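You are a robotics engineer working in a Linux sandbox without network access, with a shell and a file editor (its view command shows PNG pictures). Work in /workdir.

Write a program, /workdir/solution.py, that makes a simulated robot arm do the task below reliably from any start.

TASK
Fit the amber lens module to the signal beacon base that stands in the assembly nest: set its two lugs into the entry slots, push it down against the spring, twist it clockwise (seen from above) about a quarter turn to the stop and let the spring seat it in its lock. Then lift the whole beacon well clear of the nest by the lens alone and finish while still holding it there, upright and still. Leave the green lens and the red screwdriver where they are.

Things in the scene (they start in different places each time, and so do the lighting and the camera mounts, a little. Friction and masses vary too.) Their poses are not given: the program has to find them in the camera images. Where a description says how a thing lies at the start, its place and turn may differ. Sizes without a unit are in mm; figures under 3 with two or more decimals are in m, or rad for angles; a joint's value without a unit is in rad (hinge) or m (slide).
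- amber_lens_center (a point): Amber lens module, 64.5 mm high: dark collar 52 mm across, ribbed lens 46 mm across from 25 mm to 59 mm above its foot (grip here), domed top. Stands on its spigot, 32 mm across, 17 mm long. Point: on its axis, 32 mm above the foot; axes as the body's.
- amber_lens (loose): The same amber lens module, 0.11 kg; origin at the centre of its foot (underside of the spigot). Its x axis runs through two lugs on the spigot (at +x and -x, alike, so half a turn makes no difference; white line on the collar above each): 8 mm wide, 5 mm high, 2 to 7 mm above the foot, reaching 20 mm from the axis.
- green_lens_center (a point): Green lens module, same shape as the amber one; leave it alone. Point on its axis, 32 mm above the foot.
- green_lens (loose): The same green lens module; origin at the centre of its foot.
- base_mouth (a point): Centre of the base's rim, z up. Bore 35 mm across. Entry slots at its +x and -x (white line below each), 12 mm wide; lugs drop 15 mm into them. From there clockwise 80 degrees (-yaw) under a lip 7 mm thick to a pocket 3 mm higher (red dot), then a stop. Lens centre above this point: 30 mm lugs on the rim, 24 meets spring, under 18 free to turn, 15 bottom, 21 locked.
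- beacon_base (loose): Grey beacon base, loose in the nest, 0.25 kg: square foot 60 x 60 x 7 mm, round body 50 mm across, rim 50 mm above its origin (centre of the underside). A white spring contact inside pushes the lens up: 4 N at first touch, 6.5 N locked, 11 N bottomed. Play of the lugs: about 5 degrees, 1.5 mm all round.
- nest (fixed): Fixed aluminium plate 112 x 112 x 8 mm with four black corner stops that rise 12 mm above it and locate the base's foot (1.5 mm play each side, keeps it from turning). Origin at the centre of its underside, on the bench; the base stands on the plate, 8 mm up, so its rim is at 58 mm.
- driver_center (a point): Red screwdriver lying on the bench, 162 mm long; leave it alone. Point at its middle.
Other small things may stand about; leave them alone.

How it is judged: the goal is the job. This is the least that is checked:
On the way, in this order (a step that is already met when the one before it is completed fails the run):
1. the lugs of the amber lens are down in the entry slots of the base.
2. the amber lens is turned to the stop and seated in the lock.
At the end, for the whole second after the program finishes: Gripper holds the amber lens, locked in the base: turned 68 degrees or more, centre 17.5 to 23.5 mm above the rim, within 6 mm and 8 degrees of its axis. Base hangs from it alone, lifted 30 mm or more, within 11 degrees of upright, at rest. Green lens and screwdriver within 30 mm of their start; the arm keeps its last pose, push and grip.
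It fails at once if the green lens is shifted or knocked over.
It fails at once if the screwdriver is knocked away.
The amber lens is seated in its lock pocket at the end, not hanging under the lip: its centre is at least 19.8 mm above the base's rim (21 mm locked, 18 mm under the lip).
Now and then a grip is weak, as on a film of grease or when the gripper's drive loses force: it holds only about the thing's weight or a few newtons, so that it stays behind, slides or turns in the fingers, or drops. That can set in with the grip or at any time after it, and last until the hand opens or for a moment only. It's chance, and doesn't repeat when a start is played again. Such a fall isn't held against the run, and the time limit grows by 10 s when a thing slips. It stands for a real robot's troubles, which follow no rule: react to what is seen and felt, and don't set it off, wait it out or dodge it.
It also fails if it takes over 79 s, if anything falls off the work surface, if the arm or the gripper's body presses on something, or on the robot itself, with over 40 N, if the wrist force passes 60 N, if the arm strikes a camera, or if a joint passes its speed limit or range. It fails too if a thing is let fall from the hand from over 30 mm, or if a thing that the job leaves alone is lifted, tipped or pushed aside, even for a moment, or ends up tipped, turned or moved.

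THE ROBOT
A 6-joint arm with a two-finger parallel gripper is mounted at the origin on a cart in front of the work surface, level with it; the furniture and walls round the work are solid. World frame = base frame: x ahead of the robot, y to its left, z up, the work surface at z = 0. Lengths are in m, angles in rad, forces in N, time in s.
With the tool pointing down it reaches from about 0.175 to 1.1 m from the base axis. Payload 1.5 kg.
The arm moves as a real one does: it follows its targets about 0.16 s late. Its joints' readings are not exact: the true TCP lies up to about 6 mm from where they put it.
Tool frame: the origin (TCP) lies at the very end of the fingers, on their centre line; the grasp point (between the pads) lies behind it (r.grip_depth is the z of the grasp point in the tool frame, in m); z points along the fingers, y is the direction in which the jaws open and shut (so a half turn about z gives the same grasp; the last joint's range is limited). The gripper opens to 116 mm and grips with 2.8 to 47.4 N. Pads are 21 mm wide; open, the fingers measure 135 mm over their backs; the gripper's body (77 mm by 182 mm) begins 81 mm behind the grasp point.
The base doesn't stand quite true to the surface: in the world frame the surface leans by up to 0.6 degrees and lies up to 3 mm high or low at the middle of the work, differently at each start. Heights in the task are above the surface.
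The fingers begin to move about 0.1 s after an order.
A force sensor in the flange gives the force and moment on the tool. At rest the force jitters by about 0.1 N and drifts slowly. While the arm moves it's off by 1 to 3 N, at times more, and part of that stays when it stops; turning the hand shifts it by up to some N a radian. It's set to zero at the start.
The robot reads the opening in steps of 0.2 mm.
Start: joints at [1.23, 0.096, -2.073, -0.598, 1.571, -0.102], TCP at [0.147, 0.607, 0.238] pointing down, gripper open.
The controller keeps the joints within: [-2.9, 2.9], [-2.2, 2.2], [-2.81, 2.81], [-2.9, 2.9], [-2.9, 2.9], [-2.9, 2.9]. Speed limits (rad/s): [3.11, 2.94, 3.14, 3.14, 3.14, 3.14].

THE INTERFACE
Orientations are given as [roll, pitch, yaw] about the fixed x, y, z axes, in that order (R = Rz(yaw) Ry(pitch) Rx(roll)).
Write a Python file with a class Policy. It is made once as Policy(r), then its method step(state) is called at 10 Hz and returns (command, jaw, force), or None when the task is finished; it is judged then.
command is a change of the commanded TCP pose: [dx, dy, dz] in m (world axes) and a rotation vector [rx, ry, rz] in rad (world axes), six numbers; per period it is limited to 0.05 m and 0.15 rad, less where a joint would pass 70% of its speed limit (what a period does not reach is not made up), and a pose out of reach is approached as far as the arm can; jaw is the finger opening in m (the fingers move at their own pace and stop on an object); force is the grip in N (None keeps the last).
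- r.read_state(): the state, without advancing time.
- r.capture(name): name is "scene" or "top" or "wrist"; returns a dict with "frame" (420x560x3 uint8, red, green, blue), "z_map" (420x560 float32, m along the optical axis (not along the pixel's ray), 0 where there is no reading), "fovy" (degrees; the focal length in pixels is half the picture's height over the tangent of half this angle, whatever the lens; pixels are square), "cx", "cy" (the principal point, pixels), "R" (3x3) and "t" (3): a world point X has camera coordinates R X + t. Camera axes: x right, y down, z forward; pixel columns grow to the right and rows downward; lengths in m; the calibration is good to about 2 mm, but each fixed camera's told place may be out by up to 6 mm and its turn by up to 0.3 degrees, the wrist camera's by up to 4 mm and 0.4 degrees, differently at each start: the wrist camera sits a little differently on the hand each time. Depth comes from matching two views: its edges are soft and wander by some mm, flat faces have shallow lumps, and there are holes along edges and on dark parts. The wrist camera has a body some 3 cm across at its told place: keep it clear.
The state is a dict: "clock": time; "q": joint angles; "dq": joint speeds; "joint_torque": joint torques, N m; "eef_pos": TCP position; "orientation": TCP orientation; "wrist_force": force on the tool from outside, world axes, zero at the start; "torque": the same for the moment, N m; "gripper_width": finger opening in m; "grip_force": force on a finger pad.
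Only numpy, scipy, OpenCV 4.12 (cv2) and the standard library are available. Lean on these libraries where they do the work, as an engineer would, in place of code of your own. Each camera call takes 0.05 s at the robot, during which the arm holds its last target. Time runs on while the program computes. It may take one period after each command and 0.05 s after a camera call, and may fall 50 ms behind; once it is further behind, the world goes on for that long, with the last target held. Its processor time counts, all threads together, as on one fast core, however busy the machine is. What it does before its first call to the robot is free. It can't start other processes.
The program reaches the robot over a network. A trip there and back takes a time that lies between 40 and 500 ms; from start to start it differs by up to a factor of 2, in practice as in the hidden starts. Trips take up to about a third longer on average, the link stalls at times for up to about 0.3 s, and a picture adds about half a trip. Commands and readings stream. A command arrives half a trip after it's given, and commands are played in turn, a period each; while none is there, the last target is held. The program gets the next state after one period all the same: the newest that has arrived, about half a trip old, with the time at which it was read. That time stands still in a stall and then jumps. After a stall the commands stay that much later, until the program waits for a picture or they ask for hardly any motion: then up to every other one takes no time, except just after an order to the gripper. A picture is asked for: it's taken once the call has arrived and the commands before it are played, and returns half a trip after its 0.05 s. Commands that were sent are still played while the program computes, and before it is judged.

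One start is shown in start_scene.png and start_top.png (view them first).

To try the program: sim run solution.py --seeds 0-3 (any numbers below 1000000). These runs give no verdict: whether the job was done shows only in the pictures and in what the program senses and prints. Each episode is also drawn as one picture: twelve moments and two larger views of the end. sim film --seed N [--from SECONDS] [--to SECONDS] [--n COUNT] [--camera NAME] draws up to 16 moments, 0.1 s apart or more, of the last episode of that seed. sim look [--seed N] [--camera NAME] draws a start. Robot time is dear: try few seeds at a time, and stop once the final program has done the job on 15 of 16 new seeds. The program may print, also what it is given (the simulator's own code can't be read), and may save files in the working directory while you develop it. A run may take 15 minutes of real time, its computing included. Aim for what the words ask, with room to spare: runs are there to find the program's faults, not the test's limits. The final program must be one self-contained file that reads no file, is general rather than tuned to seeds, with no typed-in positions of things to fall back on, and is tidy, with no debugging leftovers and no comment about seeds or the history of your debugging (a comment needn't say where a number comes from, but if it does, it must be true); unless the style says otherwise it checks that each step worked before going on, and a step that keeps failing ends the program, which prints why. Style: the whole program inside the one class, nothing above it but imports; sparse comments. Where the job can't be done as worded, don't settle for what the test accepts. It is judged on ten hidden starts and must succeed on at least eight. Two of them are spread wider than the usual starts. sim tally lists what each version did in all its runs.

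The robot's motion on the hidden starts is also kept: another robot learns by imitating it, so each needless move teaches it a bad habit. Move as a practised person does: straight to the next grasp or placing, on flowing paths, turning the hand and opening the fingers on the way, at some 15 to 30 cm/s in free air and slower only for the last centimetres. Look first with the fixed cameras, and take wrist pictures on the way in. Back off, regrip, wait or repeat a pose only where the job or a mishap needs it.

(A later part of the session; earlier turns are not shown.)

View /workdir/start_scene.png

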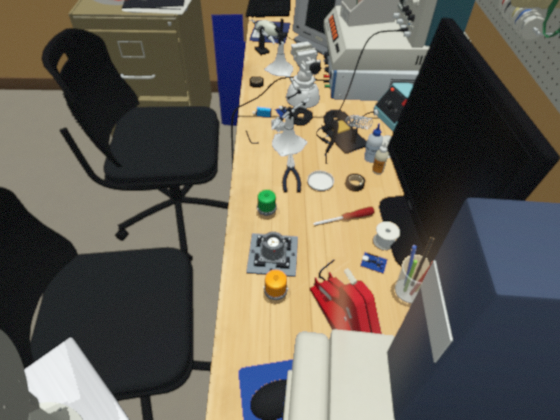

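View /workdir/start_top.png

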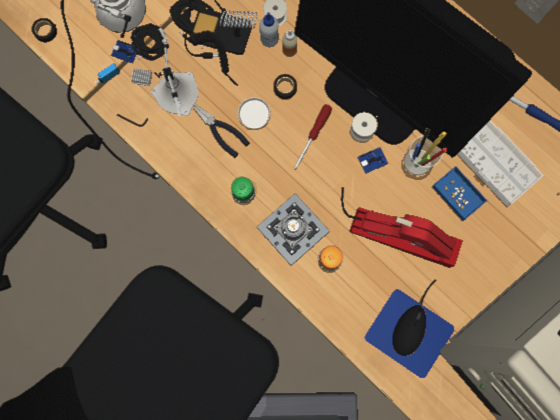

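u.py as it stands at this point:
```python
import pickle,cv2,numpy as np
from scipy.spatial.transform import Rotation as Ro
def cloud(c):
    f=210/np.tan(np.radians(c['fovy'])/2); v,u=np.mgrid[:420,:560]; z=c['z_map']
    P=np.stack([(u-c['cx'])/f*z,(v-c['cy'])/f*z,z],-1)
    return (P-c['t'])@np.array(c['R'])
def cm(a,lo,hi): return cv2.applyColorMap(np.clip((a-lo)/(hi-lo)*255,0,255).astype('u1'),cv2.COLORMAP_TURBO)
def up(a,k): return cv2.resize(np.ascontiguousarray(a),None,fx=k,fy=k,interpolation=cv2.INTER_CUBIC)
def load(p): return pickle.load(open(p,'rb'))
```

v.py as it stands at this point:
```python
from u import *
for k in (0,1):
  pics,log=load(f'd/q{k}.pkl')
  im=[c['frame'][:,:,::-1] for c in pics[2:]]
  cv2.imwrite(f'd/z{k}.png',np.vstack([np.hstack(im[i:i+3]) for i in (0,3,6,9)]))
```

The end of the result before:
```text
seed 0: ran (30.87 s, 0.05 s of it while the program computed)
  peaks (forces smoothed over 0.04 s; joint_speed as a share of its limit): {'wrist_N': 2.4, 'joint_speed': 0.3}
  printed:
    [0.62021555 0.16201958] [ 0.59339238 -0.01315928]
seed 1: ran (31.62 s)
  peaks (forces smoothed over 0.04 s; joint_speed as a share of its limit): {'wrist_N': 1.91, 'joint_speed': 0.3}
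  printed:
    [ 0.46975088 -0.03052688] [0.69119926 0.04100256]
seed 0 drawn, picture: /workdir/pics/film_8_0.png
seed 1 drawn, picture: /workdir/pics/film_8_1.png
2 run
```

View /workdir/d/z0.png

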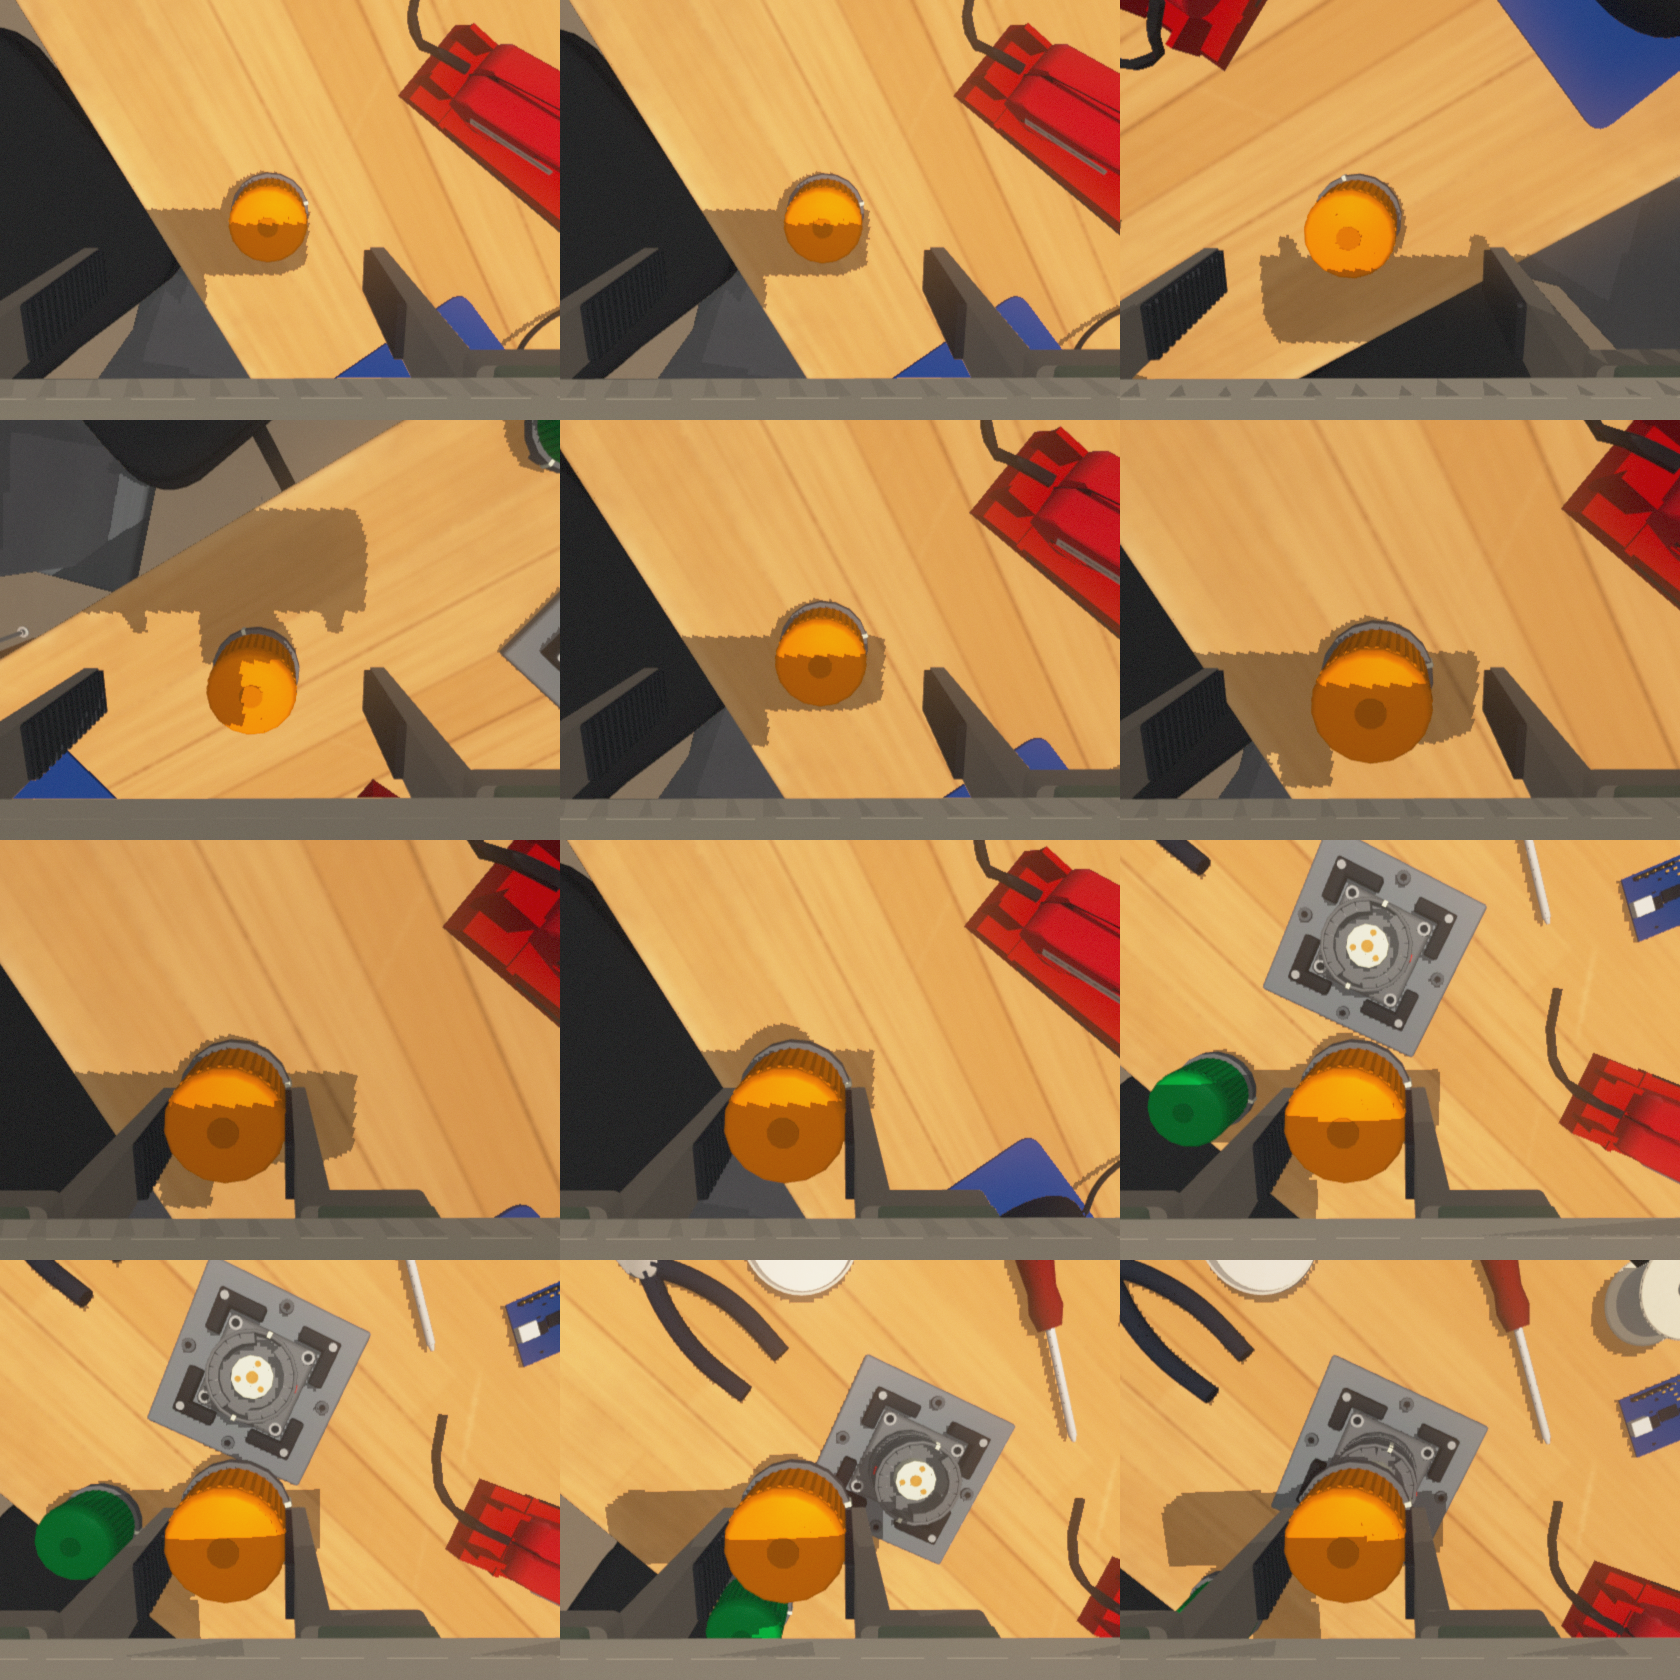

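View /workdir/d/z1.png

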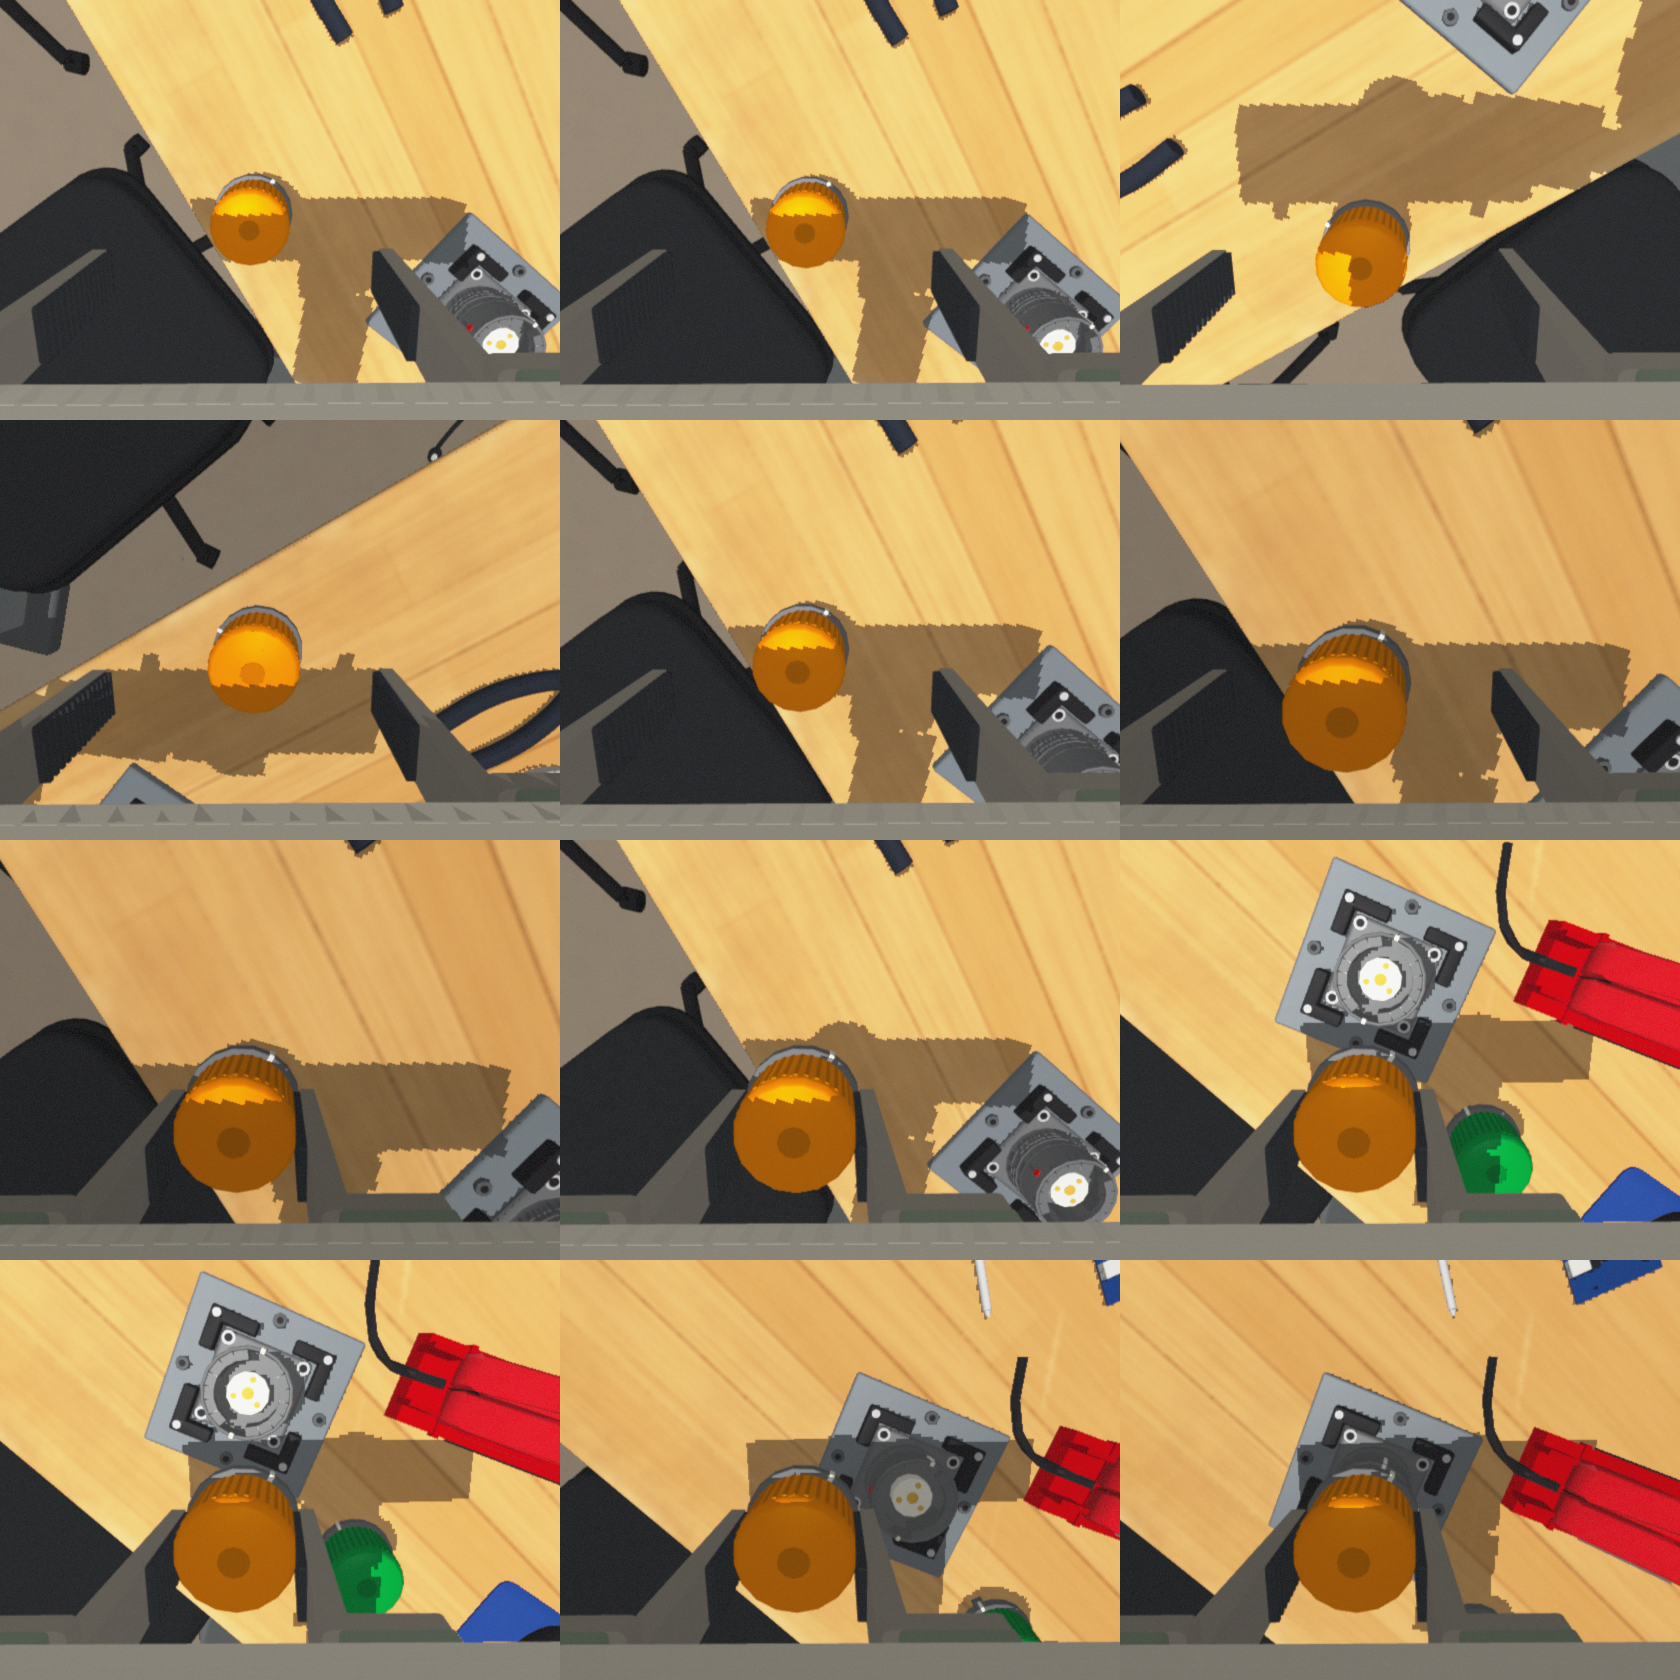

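```bash
cd /workdir; cat > v.py <<'E'
from u import *
np.set_printoptions(precision=4,suppress=True,linewidth=200)
rows=[]
for k,i,(u,v) in ((0,11,(250,115)),(1,11,(248,130)),(1,12,(350,235))):
  pics,log=load(f'd/q{k}.pkl');c=pics[i];P=cloud(c)
  s=np.s_[v-70:v+70,u-70:u+70]; h=cm(P[...,2],.035,.07);h[c['z_map']==0]=0
  s2=np.s_[190:330+0,160:300]; h2=cm(P[...,2],.095,.15);h2[c['z_map']==0]=0
  rows.append(np.hstack([up(a,3.3) for a in (c['frame'][s][...,::-1],h[s],c['frame'][s2][...,::-1],h2[s2])]))
cv2.imwrite('d/z.png',np.vstack(rows))
pics,log=load('d/q0.pkl')
for c in pics[2:]:
  st=c['st'];Rt=Ro.from_euler('xyz',st['orientation']).as_matrix()
  print(round(st['clock'],2),Rt.T@(-c['R'].T@c['t']-st['eef_pos'])*1000,(st['eef_pos']-c['cmd'][0])*1000, st['orientation'],st['q'])
for st,p,y in log[::2]: print(round(st['clock'],2),p*1000//1,np.round((st['eef_pos']-p)*1000,1),st['wrist_force'].round(1),st['torque'].round(3),round(st['gripper_width'],4),round(st['grip_force'],1))
E
python3 v.py
```

View /workdir/d/z.png

View /workdir/pics/film_8_0.png

```text
5.72 [  64.8181   15.323  -179.4554] [-0.0475  0.8341  0.852 ] [ 3.1414 -0.0015  0.3006] [-0.1996  0.0107 -2.4973 -0.9385  1.5713 -0.5003]
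6.64 [  65.1798   18.0371 -179.1063] [0.1569 0.4697 0.7839] [ 3.1415 -0.0015  0.3   ] [-0.2004  0.0113 -2.4968 -0.9388  1.5714 -0.5004]
10.26 [  65.2389   17.8932 -179.2112] [ 0.2741 -0.0542  0.9008] [-3.1415 -0.0016 -1.3011] [-0.2004  0.1158 -2.5104 -1.0562  1.5695  1.1007]
16.18 [  65.1745   18.0605 -179.1522] [-0.5171  0.7764  0.2975] [-3.1409 -0.002   1.8505] [-0.2004  0.1158 -2.5113 -1.0547  1.5722 -2.0509]
19.69 [  65.1536   17.9847 -178.9289] [0.0311 0.5745 0.7014] [-3.1411 -0.0012  0.3   ] [-0.2004  0.1158 -2.5113 -1.0571  1.5718 -0.5004]
21.21 [  65.3422   18.1224 -179.2126] [0.5184 0.387  1.2199] [ 3.141  -0.0024  0.3   ] [-0.2004  0.296  -2.516  -1.2436  1.5714 -0.5004]
23.12 [  65.1834   18.0414 -179.1006] [0.0753 0.3888 0.6411] [ 3.1413 -0.0011  0.3   ] [-0.2004  0.2971 -2.5162 -1.2436  1.571  -0.5004]
24.34 [  63.5904   17.1649 -167.9823] [-2.6373  0.9197 -2.5847] [-3.1409  0.0008  0.3   ] [-0.2004  0.0151 -2.5031 -0.9464  1.571  -0.5004]
26.06 [  59.3204   20.3873 -180.68  ] [-0.3119 -0.0679  1.4194] [-3.1415 -0.0028  0.0022] [-0.0366  0.3202 -2.1401 -0.8924  1.571  -0.0388]
26.98 [  65.1784   18.0222 -179.1033] [0.3072 0.443  0.9113] [ 3.1414 -0.0018 -0.0001] [-0.0356  0.3223 -2.1381 -0.8914  1.5707 -0.0355]
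28.69 [  65.039    18.0295 -178.906 ] [-0.1106  0.245   0.788 ] [ 3.1415 -0.0014 -0.0003] [ 0.0539  0.4254 -1.9799 -0.8358  1.5706  0.0542]
30.21 [  65.2297   18.0335 -179.1603] [0.104  0.2798 0.4792] [ 3.141  -0.001  -0.0001] [-0.0326  0.4254 -1.9959 -0.8515  1.5702 -0.0325]
0.0 [147. 606. 237.] [-0.5  0.9  0.2] [0. 0. 0.] [0.007 0.005 0.003] 0.1161 0.0
0.91 [151. 599. 236.] [-3.9  7.8  1.4] [ 0.1  0.1 -0.3] [ 0.     0.003 -0.005] 0.1161 0.0
1.11 [157. 586. 233.] [-10.6  20.9   3.9] [-0.3  0.4 -0.1] [ 0.015  0.004 -0.003] 0.1161 0.0
1.31 [167. 567. 230.] [-18.5  39.3  10.7] [-0.3  1.3  1.7] [0.036 0.01  0.004] 0.1161 0.0
1.51 [179. 543. 225.] [-24.9  50.4  11.1] [-0.3  0.7  0.4] [0.01  0.01  0.011] 0.1161 0.0
1.71 [193. 515. 220.] [-30.5  61.4  12.3] [-0.9 -0.1 -0.6] [0.013 0.004 0.003] 0.1161 0.0
1.91 [209. 482. 214.] [-35.6  71.6  14.2] [0.4 0.6 1.3] [ 0.01   0.004 -0.003] 0.1161 0.0
2.11 [227. 447. 208.] [-40.1  80.4  15.7] [-1.2  0.8 -0.2] [0.009 0.003 0.007] 0.1161 0.0
2.31 [246. 410. 201.] [-43.7  87.7  17. ] [0.  0.2 1. ] [-0.005  0.007  0.018] 0.1161 0.0
2.51 [266. 370. 194.] [-46.6  93.5  18.1] [-2.   1.4  0.6] [0.004 0.011 0.02 ] 0.1161 0.0
2.71 [287. 329. 186.] [-48.9  97.8  18.9] [-1.5 -1.7  0.8] [-0.002  0.011  0.021] 0.1161 0.0
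2.91 [308. 288. 178.] [-50.3 100.5  19.5] [-2.7 -1.1 -0.3] [-0.002  0.01   0.022] 0.1161 0.0
3.11 [329. 246. 171.] [-51.  101.8  19.7] [-1.9 -1.8 -0.7] [-0.012  0.015  0.007] 0.1161 0.0
3.31 [350. 205. 163.] [-50.9 101.4  19.6] [-3.8  0.6 -0.6] [-0.012  0.004  0.02 ] 0.1161 0.0
3.51 [370. 166. 156.] [-50.   99.6  19.2] [-5.2 -0.3  0.4] [0.    0.007 0.019] 0.1161 0.0
3.7 [389. 128. 149.] [-49.2  97.8  19.1] [-4.2 -1.4 -1.9] [-0.016  0.021  0.018] 0.1161 0.0
3.91 [407.  93. 142.] [-45.2  91.4  20.5] [-6.4 -0.7 -0.5] [-0.01   0.015  0.014] 0.1161 0.0
4.11 [423.  61. 136.] [-42.1  84.7  19.2] [-3.7 -0.4 -0.3] [-0.015  0.012  0.009] 0.1161 0.0
4.31 [437.  33. 131.] [-41.8  76.1  14.6] [-3.4 -1.2 -0.7] [-0.012  0.013  0.006] 0.1161 0.0
4.51 [449.   9. 127.] [-39.4  66.6  11.1] [-5.6 -0.2  0.2] [-0.017  0.028  0.005] 0.1161 0.0
4.71 [459. -10. 123.] [-33.6  55.7   9.4] [-4.6 -2.5 -0.9] [-0.015  0.026  0.012] 0.1161 0.0
4.91 [465. -23. 121.] [-25.7  43.1   7.7] [-6.8 -1.  -0.6] [-0.025  0.03  -0.004] 0.1161 0.0
5.11 [469. -30. 120.] [-15.2  28.8   5.9] [-6.  -0.3  0.5] [-0.02 -0.   -0.  ] 0.1161 0.0
5.31 [469. -31. 120.] [-7.1 14.   3.1] [-7.1 -0.3  0.2] [-0.021  0.006  0.004] 0.1161 0.0
5.92 [469. -31. 120.] [0.1 0.7 0.9] [-7.4 -0.3 -0. ] [-0.013  0.035 -0.006] 0.1161 0.0
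6.12 [469. -31. 120.] [0.2 0.6 0.9] [-7.1 -0.3  0.1] [-0.008  0.025 -0.008] 0.1161 0.0
6.74 [469. -31. 119.] [0.2 0.5 1.3] [-7.5 -0.3  0.2] [-0.013  0.013  0.007] 0.1161 0.0
6.94 [469. -31. 117.] [0.2 0.4 2.9] [-7.3 -0.1  0. ] [-0.014  0.024 -0.006] 0.1161 0.0
7.14 [469. -31. 115.] [0.2 0.4 5. ] [-7.5 -0.2  0.4] [-0.021  0.02  -0.01 ] 0.1161 0.0
7.34 [469. -31. 112.] [0.7 0.3 7.2] [-7.9 -0.2  0.4] [-0.014  0.016 -0.015] 0.1161 0.0
7.54 [469. -31. 109.] [1.3 0.2 9.1] [-8.6  0.   0.3] [-0.024  0.03  -0.009] 0.1161 0.0
7.74 [469. -31. 105.] [ 2.2  0.  10.8] [-8.4 -0.4  2. ] [-0.011  0.014 -0.042] 0.1161 0.0
7.94 [469. -31. 101.] [ 3.2 -0.2 12.1] [-8.3  0.5  1.5] [-0.018  0.025 -0.044] 0.1161 0.0
8.14 [469. -31.  97.] [ 4.2 -0.4 13.1] [-9.4  2.6  1. ] [-0.015  0.039 -0.045] 0.1161 0.0
8.34 [469. -31.  94.] [ 5.3 -0.6 13.5] [-10.2   2.1  -0.1] [-0.01   0.046 -0.082] 0.1161 0.0
8.54 [469. -31.  90.] [ 6.3 -0.8 13.5] [-11.3   4.9  -0.6] [-0.006  0.042 -0.105] 0.1161 0.0
8.74 [469. -31.  88.] [ 6.3 -0.8 12.4] [-10.6   5.   -0.5] [-0.     0.041 -0.115] 0.1161 0.0
8.94 [469. -31.  86.] [ 6.2 -0.8 10.8] [-11.8   6.5  -0.9] [ 0.01   0.049 -0.138] 0.1161 0.0
9.14 [469. -31.  85.] [ 6.3 -0.8  8.9] [-10.9   7.6   1. ] [-0.005  0.053 -0.159] 0.1161 0.0
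9.34 [469. -31.  85.] [ 6.2 -0.8  6.6] [-11.2   7.9   0.4] [ 0.011  0.062 -0.164] 0.1161 0.0
9.54 [469. -31.  85.] [ 6.  -0.7  5. ] [-10.2   9.1   0.5] [ 0.014  0.035 -0.183] 0.1161 0.0
9.74 [469. -31.  85.] [ 2.1 -0.2  2. ] [-10.    8.8   1.2] [ 0.008  0.057 -0.177] 0.1161 0.0
10.36 [469. -31.  85.] [ 0.2 -0.1  0.9] [-10.5   8.6   0.1] [ 0.01   0.048 -0.17 ] 0.1161 0.0
10.56 [469. -31.  85.] [ 0.2 -0.1  0.8] [-10.3   8.5   0. ] [ 0.012  0.039 -0.178] 0.1161 0.0
10.76 [469. -31.  85.] [ 0.2 -0.1  0.8] [-10.6   8.5  -0.2] [ 0.016  0.048 -0.177] 0.1161 0.0
10.96 [469. -31.  85.] [ 0.1 -0.   0.8] [-9.9  8.9  0.7] [ 0.021  0.04  -0.17 ] 0.1161 0.0
11.16 [469. -31.  85.] [ 0.1 -0.   0.8] [-10.1   7.9  -0.6] [ 0.009  0.034 -0.155] 0.1161 0.0
11.36 [469. -31.  85.] [ 0.1 -0.   0.8] [-9.8  7.9  0.1] [ 0.007  0.043 -0.146] 0.1161 0.0
11.56 [469. -31.  85.] [-0.  -0.   0.7] [-10.8   6.8   0.2] [-0.     0.041 -0.145] 0.1161 0.0
11.76 [469. -31.  85.] [-0.1 -0.   0.7] [-10.1   6.   -0.1] [ 0.018  0.055 -0.126] 0.1161 0.0
11.96 [469. -31.  85.] [ 0.2 -0.1  0.9] [-9.9  4.7  0.9] [ 0.001  0.036 -0.111] 0.1161 0.0
12.16 [469. -31.  85.] [ 0.1 -0.   0.8] [-9.9  4.3 -0.5] [-0.005  0.048 -0.094] 0.1161 0.0
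12.36 [469. -31.  85.] [ 0.  -0.   0.8] [-9.9  2.8 -0. ] [ 0.002  0.04  -0.083] 0.1161 0.0
12.56 [469. -31.  85.] [ 0.  -0.   0.8] [-8.9  1.8  0.7] [-0.017  0.025 -0.06 ] 0.1161 0.0
12.76 [469. -31.  85.] [-0.  -0.   0.7] [-10.    0.7   1.6] [-0.016  0.03  -0.045] 0.1161 0.0
12.96 [469. -31.  85.] [-0.  -0.   0.8] [-7.   0.7  1.1] [-0.012  0.026 -0.027] 0.1161 0.0
13.16 [469. -31.  85.] [-0.  -0.   0.7] [-7.6 -0.5  0.5] [-0.024  0.019 -0.011] 0.1161 0.0
13.36 [469. -31.  85.] [-0.  -0.   0.7] [-4.8 -1.1  0.3] [-0.021  0.001 -0.003] 0.1161 0.0
13.56 [469. -31.  85.] [-0.  -0.   0.7] [-4.  -1.6  0.7] [-0.01   0.014 -0.001] 0.1161 0.0
13.76 [469. -31.  85.] [-0.  -0.   0.7] [-2.1 -0.9  0.2] [-0.011 -0.001  0.012] 0.1161 0.0
13.96 [469. -31.  85.] [-0.   0.   0.7] [-2.1  0.2  0.6] [-0.007  0.004  0.022] 0.1161 0.0
14.16 [469. -31.  85.] [-0.  -0.   0.7] [-0.1  0.3  1.3] [-0.003 -0.01   0.013] 0.1161 0.0
14.36 [469. -31.  85.] [-0.  -0.   0.7] [-0.5  0.2  0.3] [-0.004  0.     0.005] 0.1161 0.0
14.56 [469. -31.  85.] [-0.  -0.   0.7] [ 1.   2.  -0.4] [ 0.004 -0.012 -0.012] 0.1161 0.0
14.76 [469. -31.  85.] [-0.  -0.   0.7] [ 2.1  2.  -0.2] [ 0.001 -0.008 -0.018] 0.1161 0.0
14.96 [469. -31.  85.] [-0.  -0.   0.7] [ 1.6  1.6 -0.2] [ 0.018 -0.007 -0.024] 0.1161 0.0
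15.16 [469. -31.  85.] [-0.  -0.   0.7] [2.  2.2 0.2] [ 0.012 -0.01  -0.034] 0.1161 0.0
15.36 [469. -31.  85.] [0.  0.3 0.7] [ 2.9  2.4 -0.1] [ 0.006 -0.004 -0.037] 0.1161 0.0
15.56 [469. -31.  85.] [0.1 0.5 0.7] [ 2.5  2.5 -0.1] [-0.    -0.019 -0.032] 0.1161 0.0
15.76 [469. -31.  85.] [0.1 0.6 0.7] [ 2.3  3.  -0.5] [ 0.006 -0.015 -0.04 ] 0.1161 0.0
16.38 [469. -31.  85.] [-0.6  0.8  0.3] [1.9 2.7 0.3] [ 0.005 -0.011 -0.035] 0.1161 0.0
16.57 [469. -31.  85.] [-0.6  0.8  0.2] [ 2.2  2.9 -0.1] [ 0.008 -0.016 -0.014] 0.1161 0.0
16.77 [469. -31.  85.] [-0.6  0.8  0.2] [ 2.5  2.4 -0.2] [ 0.004 -0.014 -0.027] 0.1161 0.0
16.98 [469. -31.  85.] [-0.6  0.8  0.2] [1.7 1.9 0.3] [ 0.008 -0.008 -0.026] 0.1161 0.0
17.18 [469. -31.  85.] [-0.6  0.8  0.2] [ 2.5  2.7 -0.3] [ 0.012 -0.018 -0.029] 0.1161 0.0
17.38 [469. -31.  85.] [-0.6  0.8  0.2] [ 1.2  0.2 -1.2] [ 0.007  0.    -0.018] 0.1161 0.0
17.57 [469. -31.  85.] [-0.6  0.8  0.2] [ 0.1  0.6 -0.3] [-0.01  -0.003  0.003] 0.1161 0.0
17.77 [469. -31.  85.] [-0.6  0.8  0.2] [-1.2 -0.2  0.3] [-0.003 -0.005  0.008] 0.1161 0.0
17.98 [469. -31.  85.] [-0.6  0.8  0.3] [-2.1 -0.8  0.1] [0.    0.002 0.003] 0.1161 0.0
18.18 [469. -31.  85.] [-0.6  0.8  0.3] [-2.7 -1.4  0.5] [-0.016  0.001  0.009] 0.1161 0.0
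18.38 [469. -31.  85.] [-0.6  0.8  0.2] [-3.8 -1.4  0.6] [-0.011  0.004  0.013] 0.1161 0.0
18.57 [469. -31.  85.] [-0.6  0.8  0.3] [-5.4 -1.1 -0.3] [-0.014  0.009  0.003] 0.1161 0.0
18.77 [469. -31.  85.] [-0.6  0.8  0.2] [-6.3 -0.5 -0.1] [-0.017  0.022 -0.01 ] 0.1161 0.0
18.98 [469. -31.  85.] [-0.6  0.8  0.2] [-6.1 -0.9  0.3] [-0.017  0.008 -0.02 ] 0.1161 0.0
19.18 [469. -31.  85.] [-0.6  0.8  0.2] [-6.6 -1.3  0.3] [-0.023  0.012 -0.028] 0.1161 0.0
19.79 [469. -31.  70.] [ 0.1  0.5 15. ] [-6.6 -1.2 -0.3] [-0.019  0.015 -0.024] 0.1161 0.0
19.99 [469. -31.  44.] [ 0.1  0.5 41.5] [-6.8 -1.4 -0.1] [-0.02   0.025 -0.014] 0.1161 0.0
20.19 [469. -31.  30.] [ 2.3  0.  51.2] [-7.2 -0.   1.4] [-0.015  0.007 -0.015] 0.1161 0.0
20.39 [469. -31.  30.] [ 4.1 -0.3 29.2] [-6.  -1.2  0.7] [-0.019  0.014  0.   ] 0.1161 0.0
20.59 [469. -31.  30.] [ 3.  -0.1  6.7] [-6.7 -1.9 -0. ] [-0.015  0.011 -0.013] 0.1161 0.0
20.79 [469. -31.  30.] [1.6 0.2 1.6] [-6.9 -0.8  1.3] [-0.027 -0.002 -0.012] 0.1161 0.0
21.41 [469. -31.  30.] [0.4 0.4 1.2] [-6.3 -1.  -0. ] [-0.019  0.015 -0.011] 0.1161 0.0
21.61 [469. -31.  30.] [0.4 0.4 1.2] [-6.7 -1.2  0.7] [-0.019  0.015 -0.016] 0.1123 0.0
21.81 [469. -31.  30.] [0.4 0.4 1.1] [-6.4 -1.4  0.8] [-0.011  0.002 -0.017] 0.0877 0.0
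22.01 [469. -31.  30.] [0.1 0.4 0.6] [-6.5 -1.3  0.3] [-0.087  0.007 -0.018] 0.0616 0.1
22.21 [469. -31.  30.] [0.1 0.4 0.7] [-6.7 -0.6  0.8] [ 0.063  0.039 -0.02 ] 0.0454 40.0
22.41 [469. -31.  30.] [0.1 0.4 0.6] [-7.  -0.5  0.8] [ 0.058  0.051 -0.013] 0.0454 40.0
22.61 [469. -31.  30.] [0.1 0.4 0.6] [-6.7 -0.6  1. ] [ 0.066  0.051 -0.024] 0.0454 40.0
23.23 [469. -31.  44.] [  0.1   0.4 -13.4] [-6.7 -0.7  0.8] [ 0.061  0.034 -0.007] 0.0454 40.0
23.43 [469. -31.  75.] [  0.1   0.4 -44.3] [-6.9 -0.5  1. ] [ 0.063  0.046 -0.02 ] 0.0454 40.0
23.62 [469. -31. 105.] [ -1.4   0.7 -72. ] [-6.8 -1.6 -1.9] [-0.014  0.05  -0.016] 0.0454 40.0
23.82 [469. -31. 120.] [ -1.4   0.7 -61.2] [-4.9 -1.9 -1.7] [-0.018  0.005 -0.015] 0.0454 40.0
24.44 [480. -26. 119.] [-11.9  -3.8  -0.8] [-6.8 -0.3 -1.7] [-0.019  0.029 -0.006] 0.0454 40.0
24.64 [506. -15. 117.] [-37.4 -15.6   1.4] [-6.6 -0.2 -2.1] [-0.015  0.033 -0.007] 0.0454 40.0
24.84 [541.   1. 115.] [-66.5 -30.6   6.9] [-7.8 -1.  -0.9] [-0.053  0.062 -0.02 ] 0.0454 40.0
25.04 [577.  17. 113.] [-83.5 -37.9   7.8] [-7.4 -0.8 -0.9] [-0.027  0.067 -0.019] 0.0454 40.0
25.24 [609.  31. 111.] [-83.5 -38.    7.9] [-7.8 -1.3 -0.4] [-0.028  0.051 -0.021] 0.0454 40.0
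25.44 [628.  39. 110.] [-66.4 -30.3   6.8] [-8.5 -0.7 -0.9] [-0.02  0.03 -0.01] 0.0454 40.0
25.64 [631.  41. 110.] [-34.7 -16.2   4.8] [-7.9 -0.3 -1.2] [ 0.004  0.018 -0.025] 0.0454 40.0
26.26 [631.  41. 110.] [-0.4  0.2  1. ] [-8.4  0.2 -1.5] [-0.015  0.053 -0.036] 0.0454 40.0
26.46 [631.  41. 110.] [-0.1  0.4  0.9] [-8.5 -0.  -1.2] [-0.011  0.035 -0.046] 0.0454 40.0
27.07 [640.  50. 110.] [-9.1 -8.9  0.9] [-8.4  0.2 -1.5] [-0.017  0.043 -0.043] 0.0454 40.0
27.27 [661.  71. 110.] [-29.7 -29.6   0.9] [-8.3  0.  -1.4] [-0.008  0.037 -0.048] 0.0454 40.0
27.48 [681.  91. 110.] [-46.5 -46.    0.7] [-9.4 -0.3 -1.6] [-0.057  0.083 -0.052] 0.0454 40.0
27.68 [691. 101. 110.] [-39.  -39.    0.9] [-7.6 -0.9 -0.1] [-0.034  0.045 -0.037] 0.0454 40.0
27.88 [691. 101. 110.] [-17.6 -17.4   0.8] [-8.9  0.3 -2.2] [ 0.007  0.031 -0.031] 0.0454 40.0
28.07 [691. 101. 110.] [-2.7 -2.5  0.8] [-7.4  0.6 -1.2] [ 0.033 -0.001 -0.045] 0.0454 40.0
28.27 [691.  96. 109.] [-0.2  4.7  1. ] [-8.1 -0.1 -1.5] [-0.008  0.036 -0.042] 0.0454 40.0
28.89 [691.  71. 107.] [ 0.5 30.3  3.8] [-8.1  0.4 -1.5] [-0.012  0.047 -0.031] 0.0454 40.0
29.09 [691.  45. 105.] [ 0.5 55.9  6. ] [-8.   0.2 -1.8] [-0.004  0.036 -0.046] 0.0454 40.0
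29.29 [691.  41. 105.] [ 2.4 46.6  6.3] [-9.3  0.5 -0.9] [ 0.036  0.014 -0.025] 0.0454 40.0
29.49 [691.  41. 105.] [ 1.4 16.   2.7] [-8.7  0.4 -1.1] [-0.06   0.026 -0.022] 0.0454 40.0
29.69 [691.  41. 105.] [0.3 0.9 0.7] [-8.2  0.6 -1.6] [-0.045  0.037 -0.03 ] 0.0454 40.0
```

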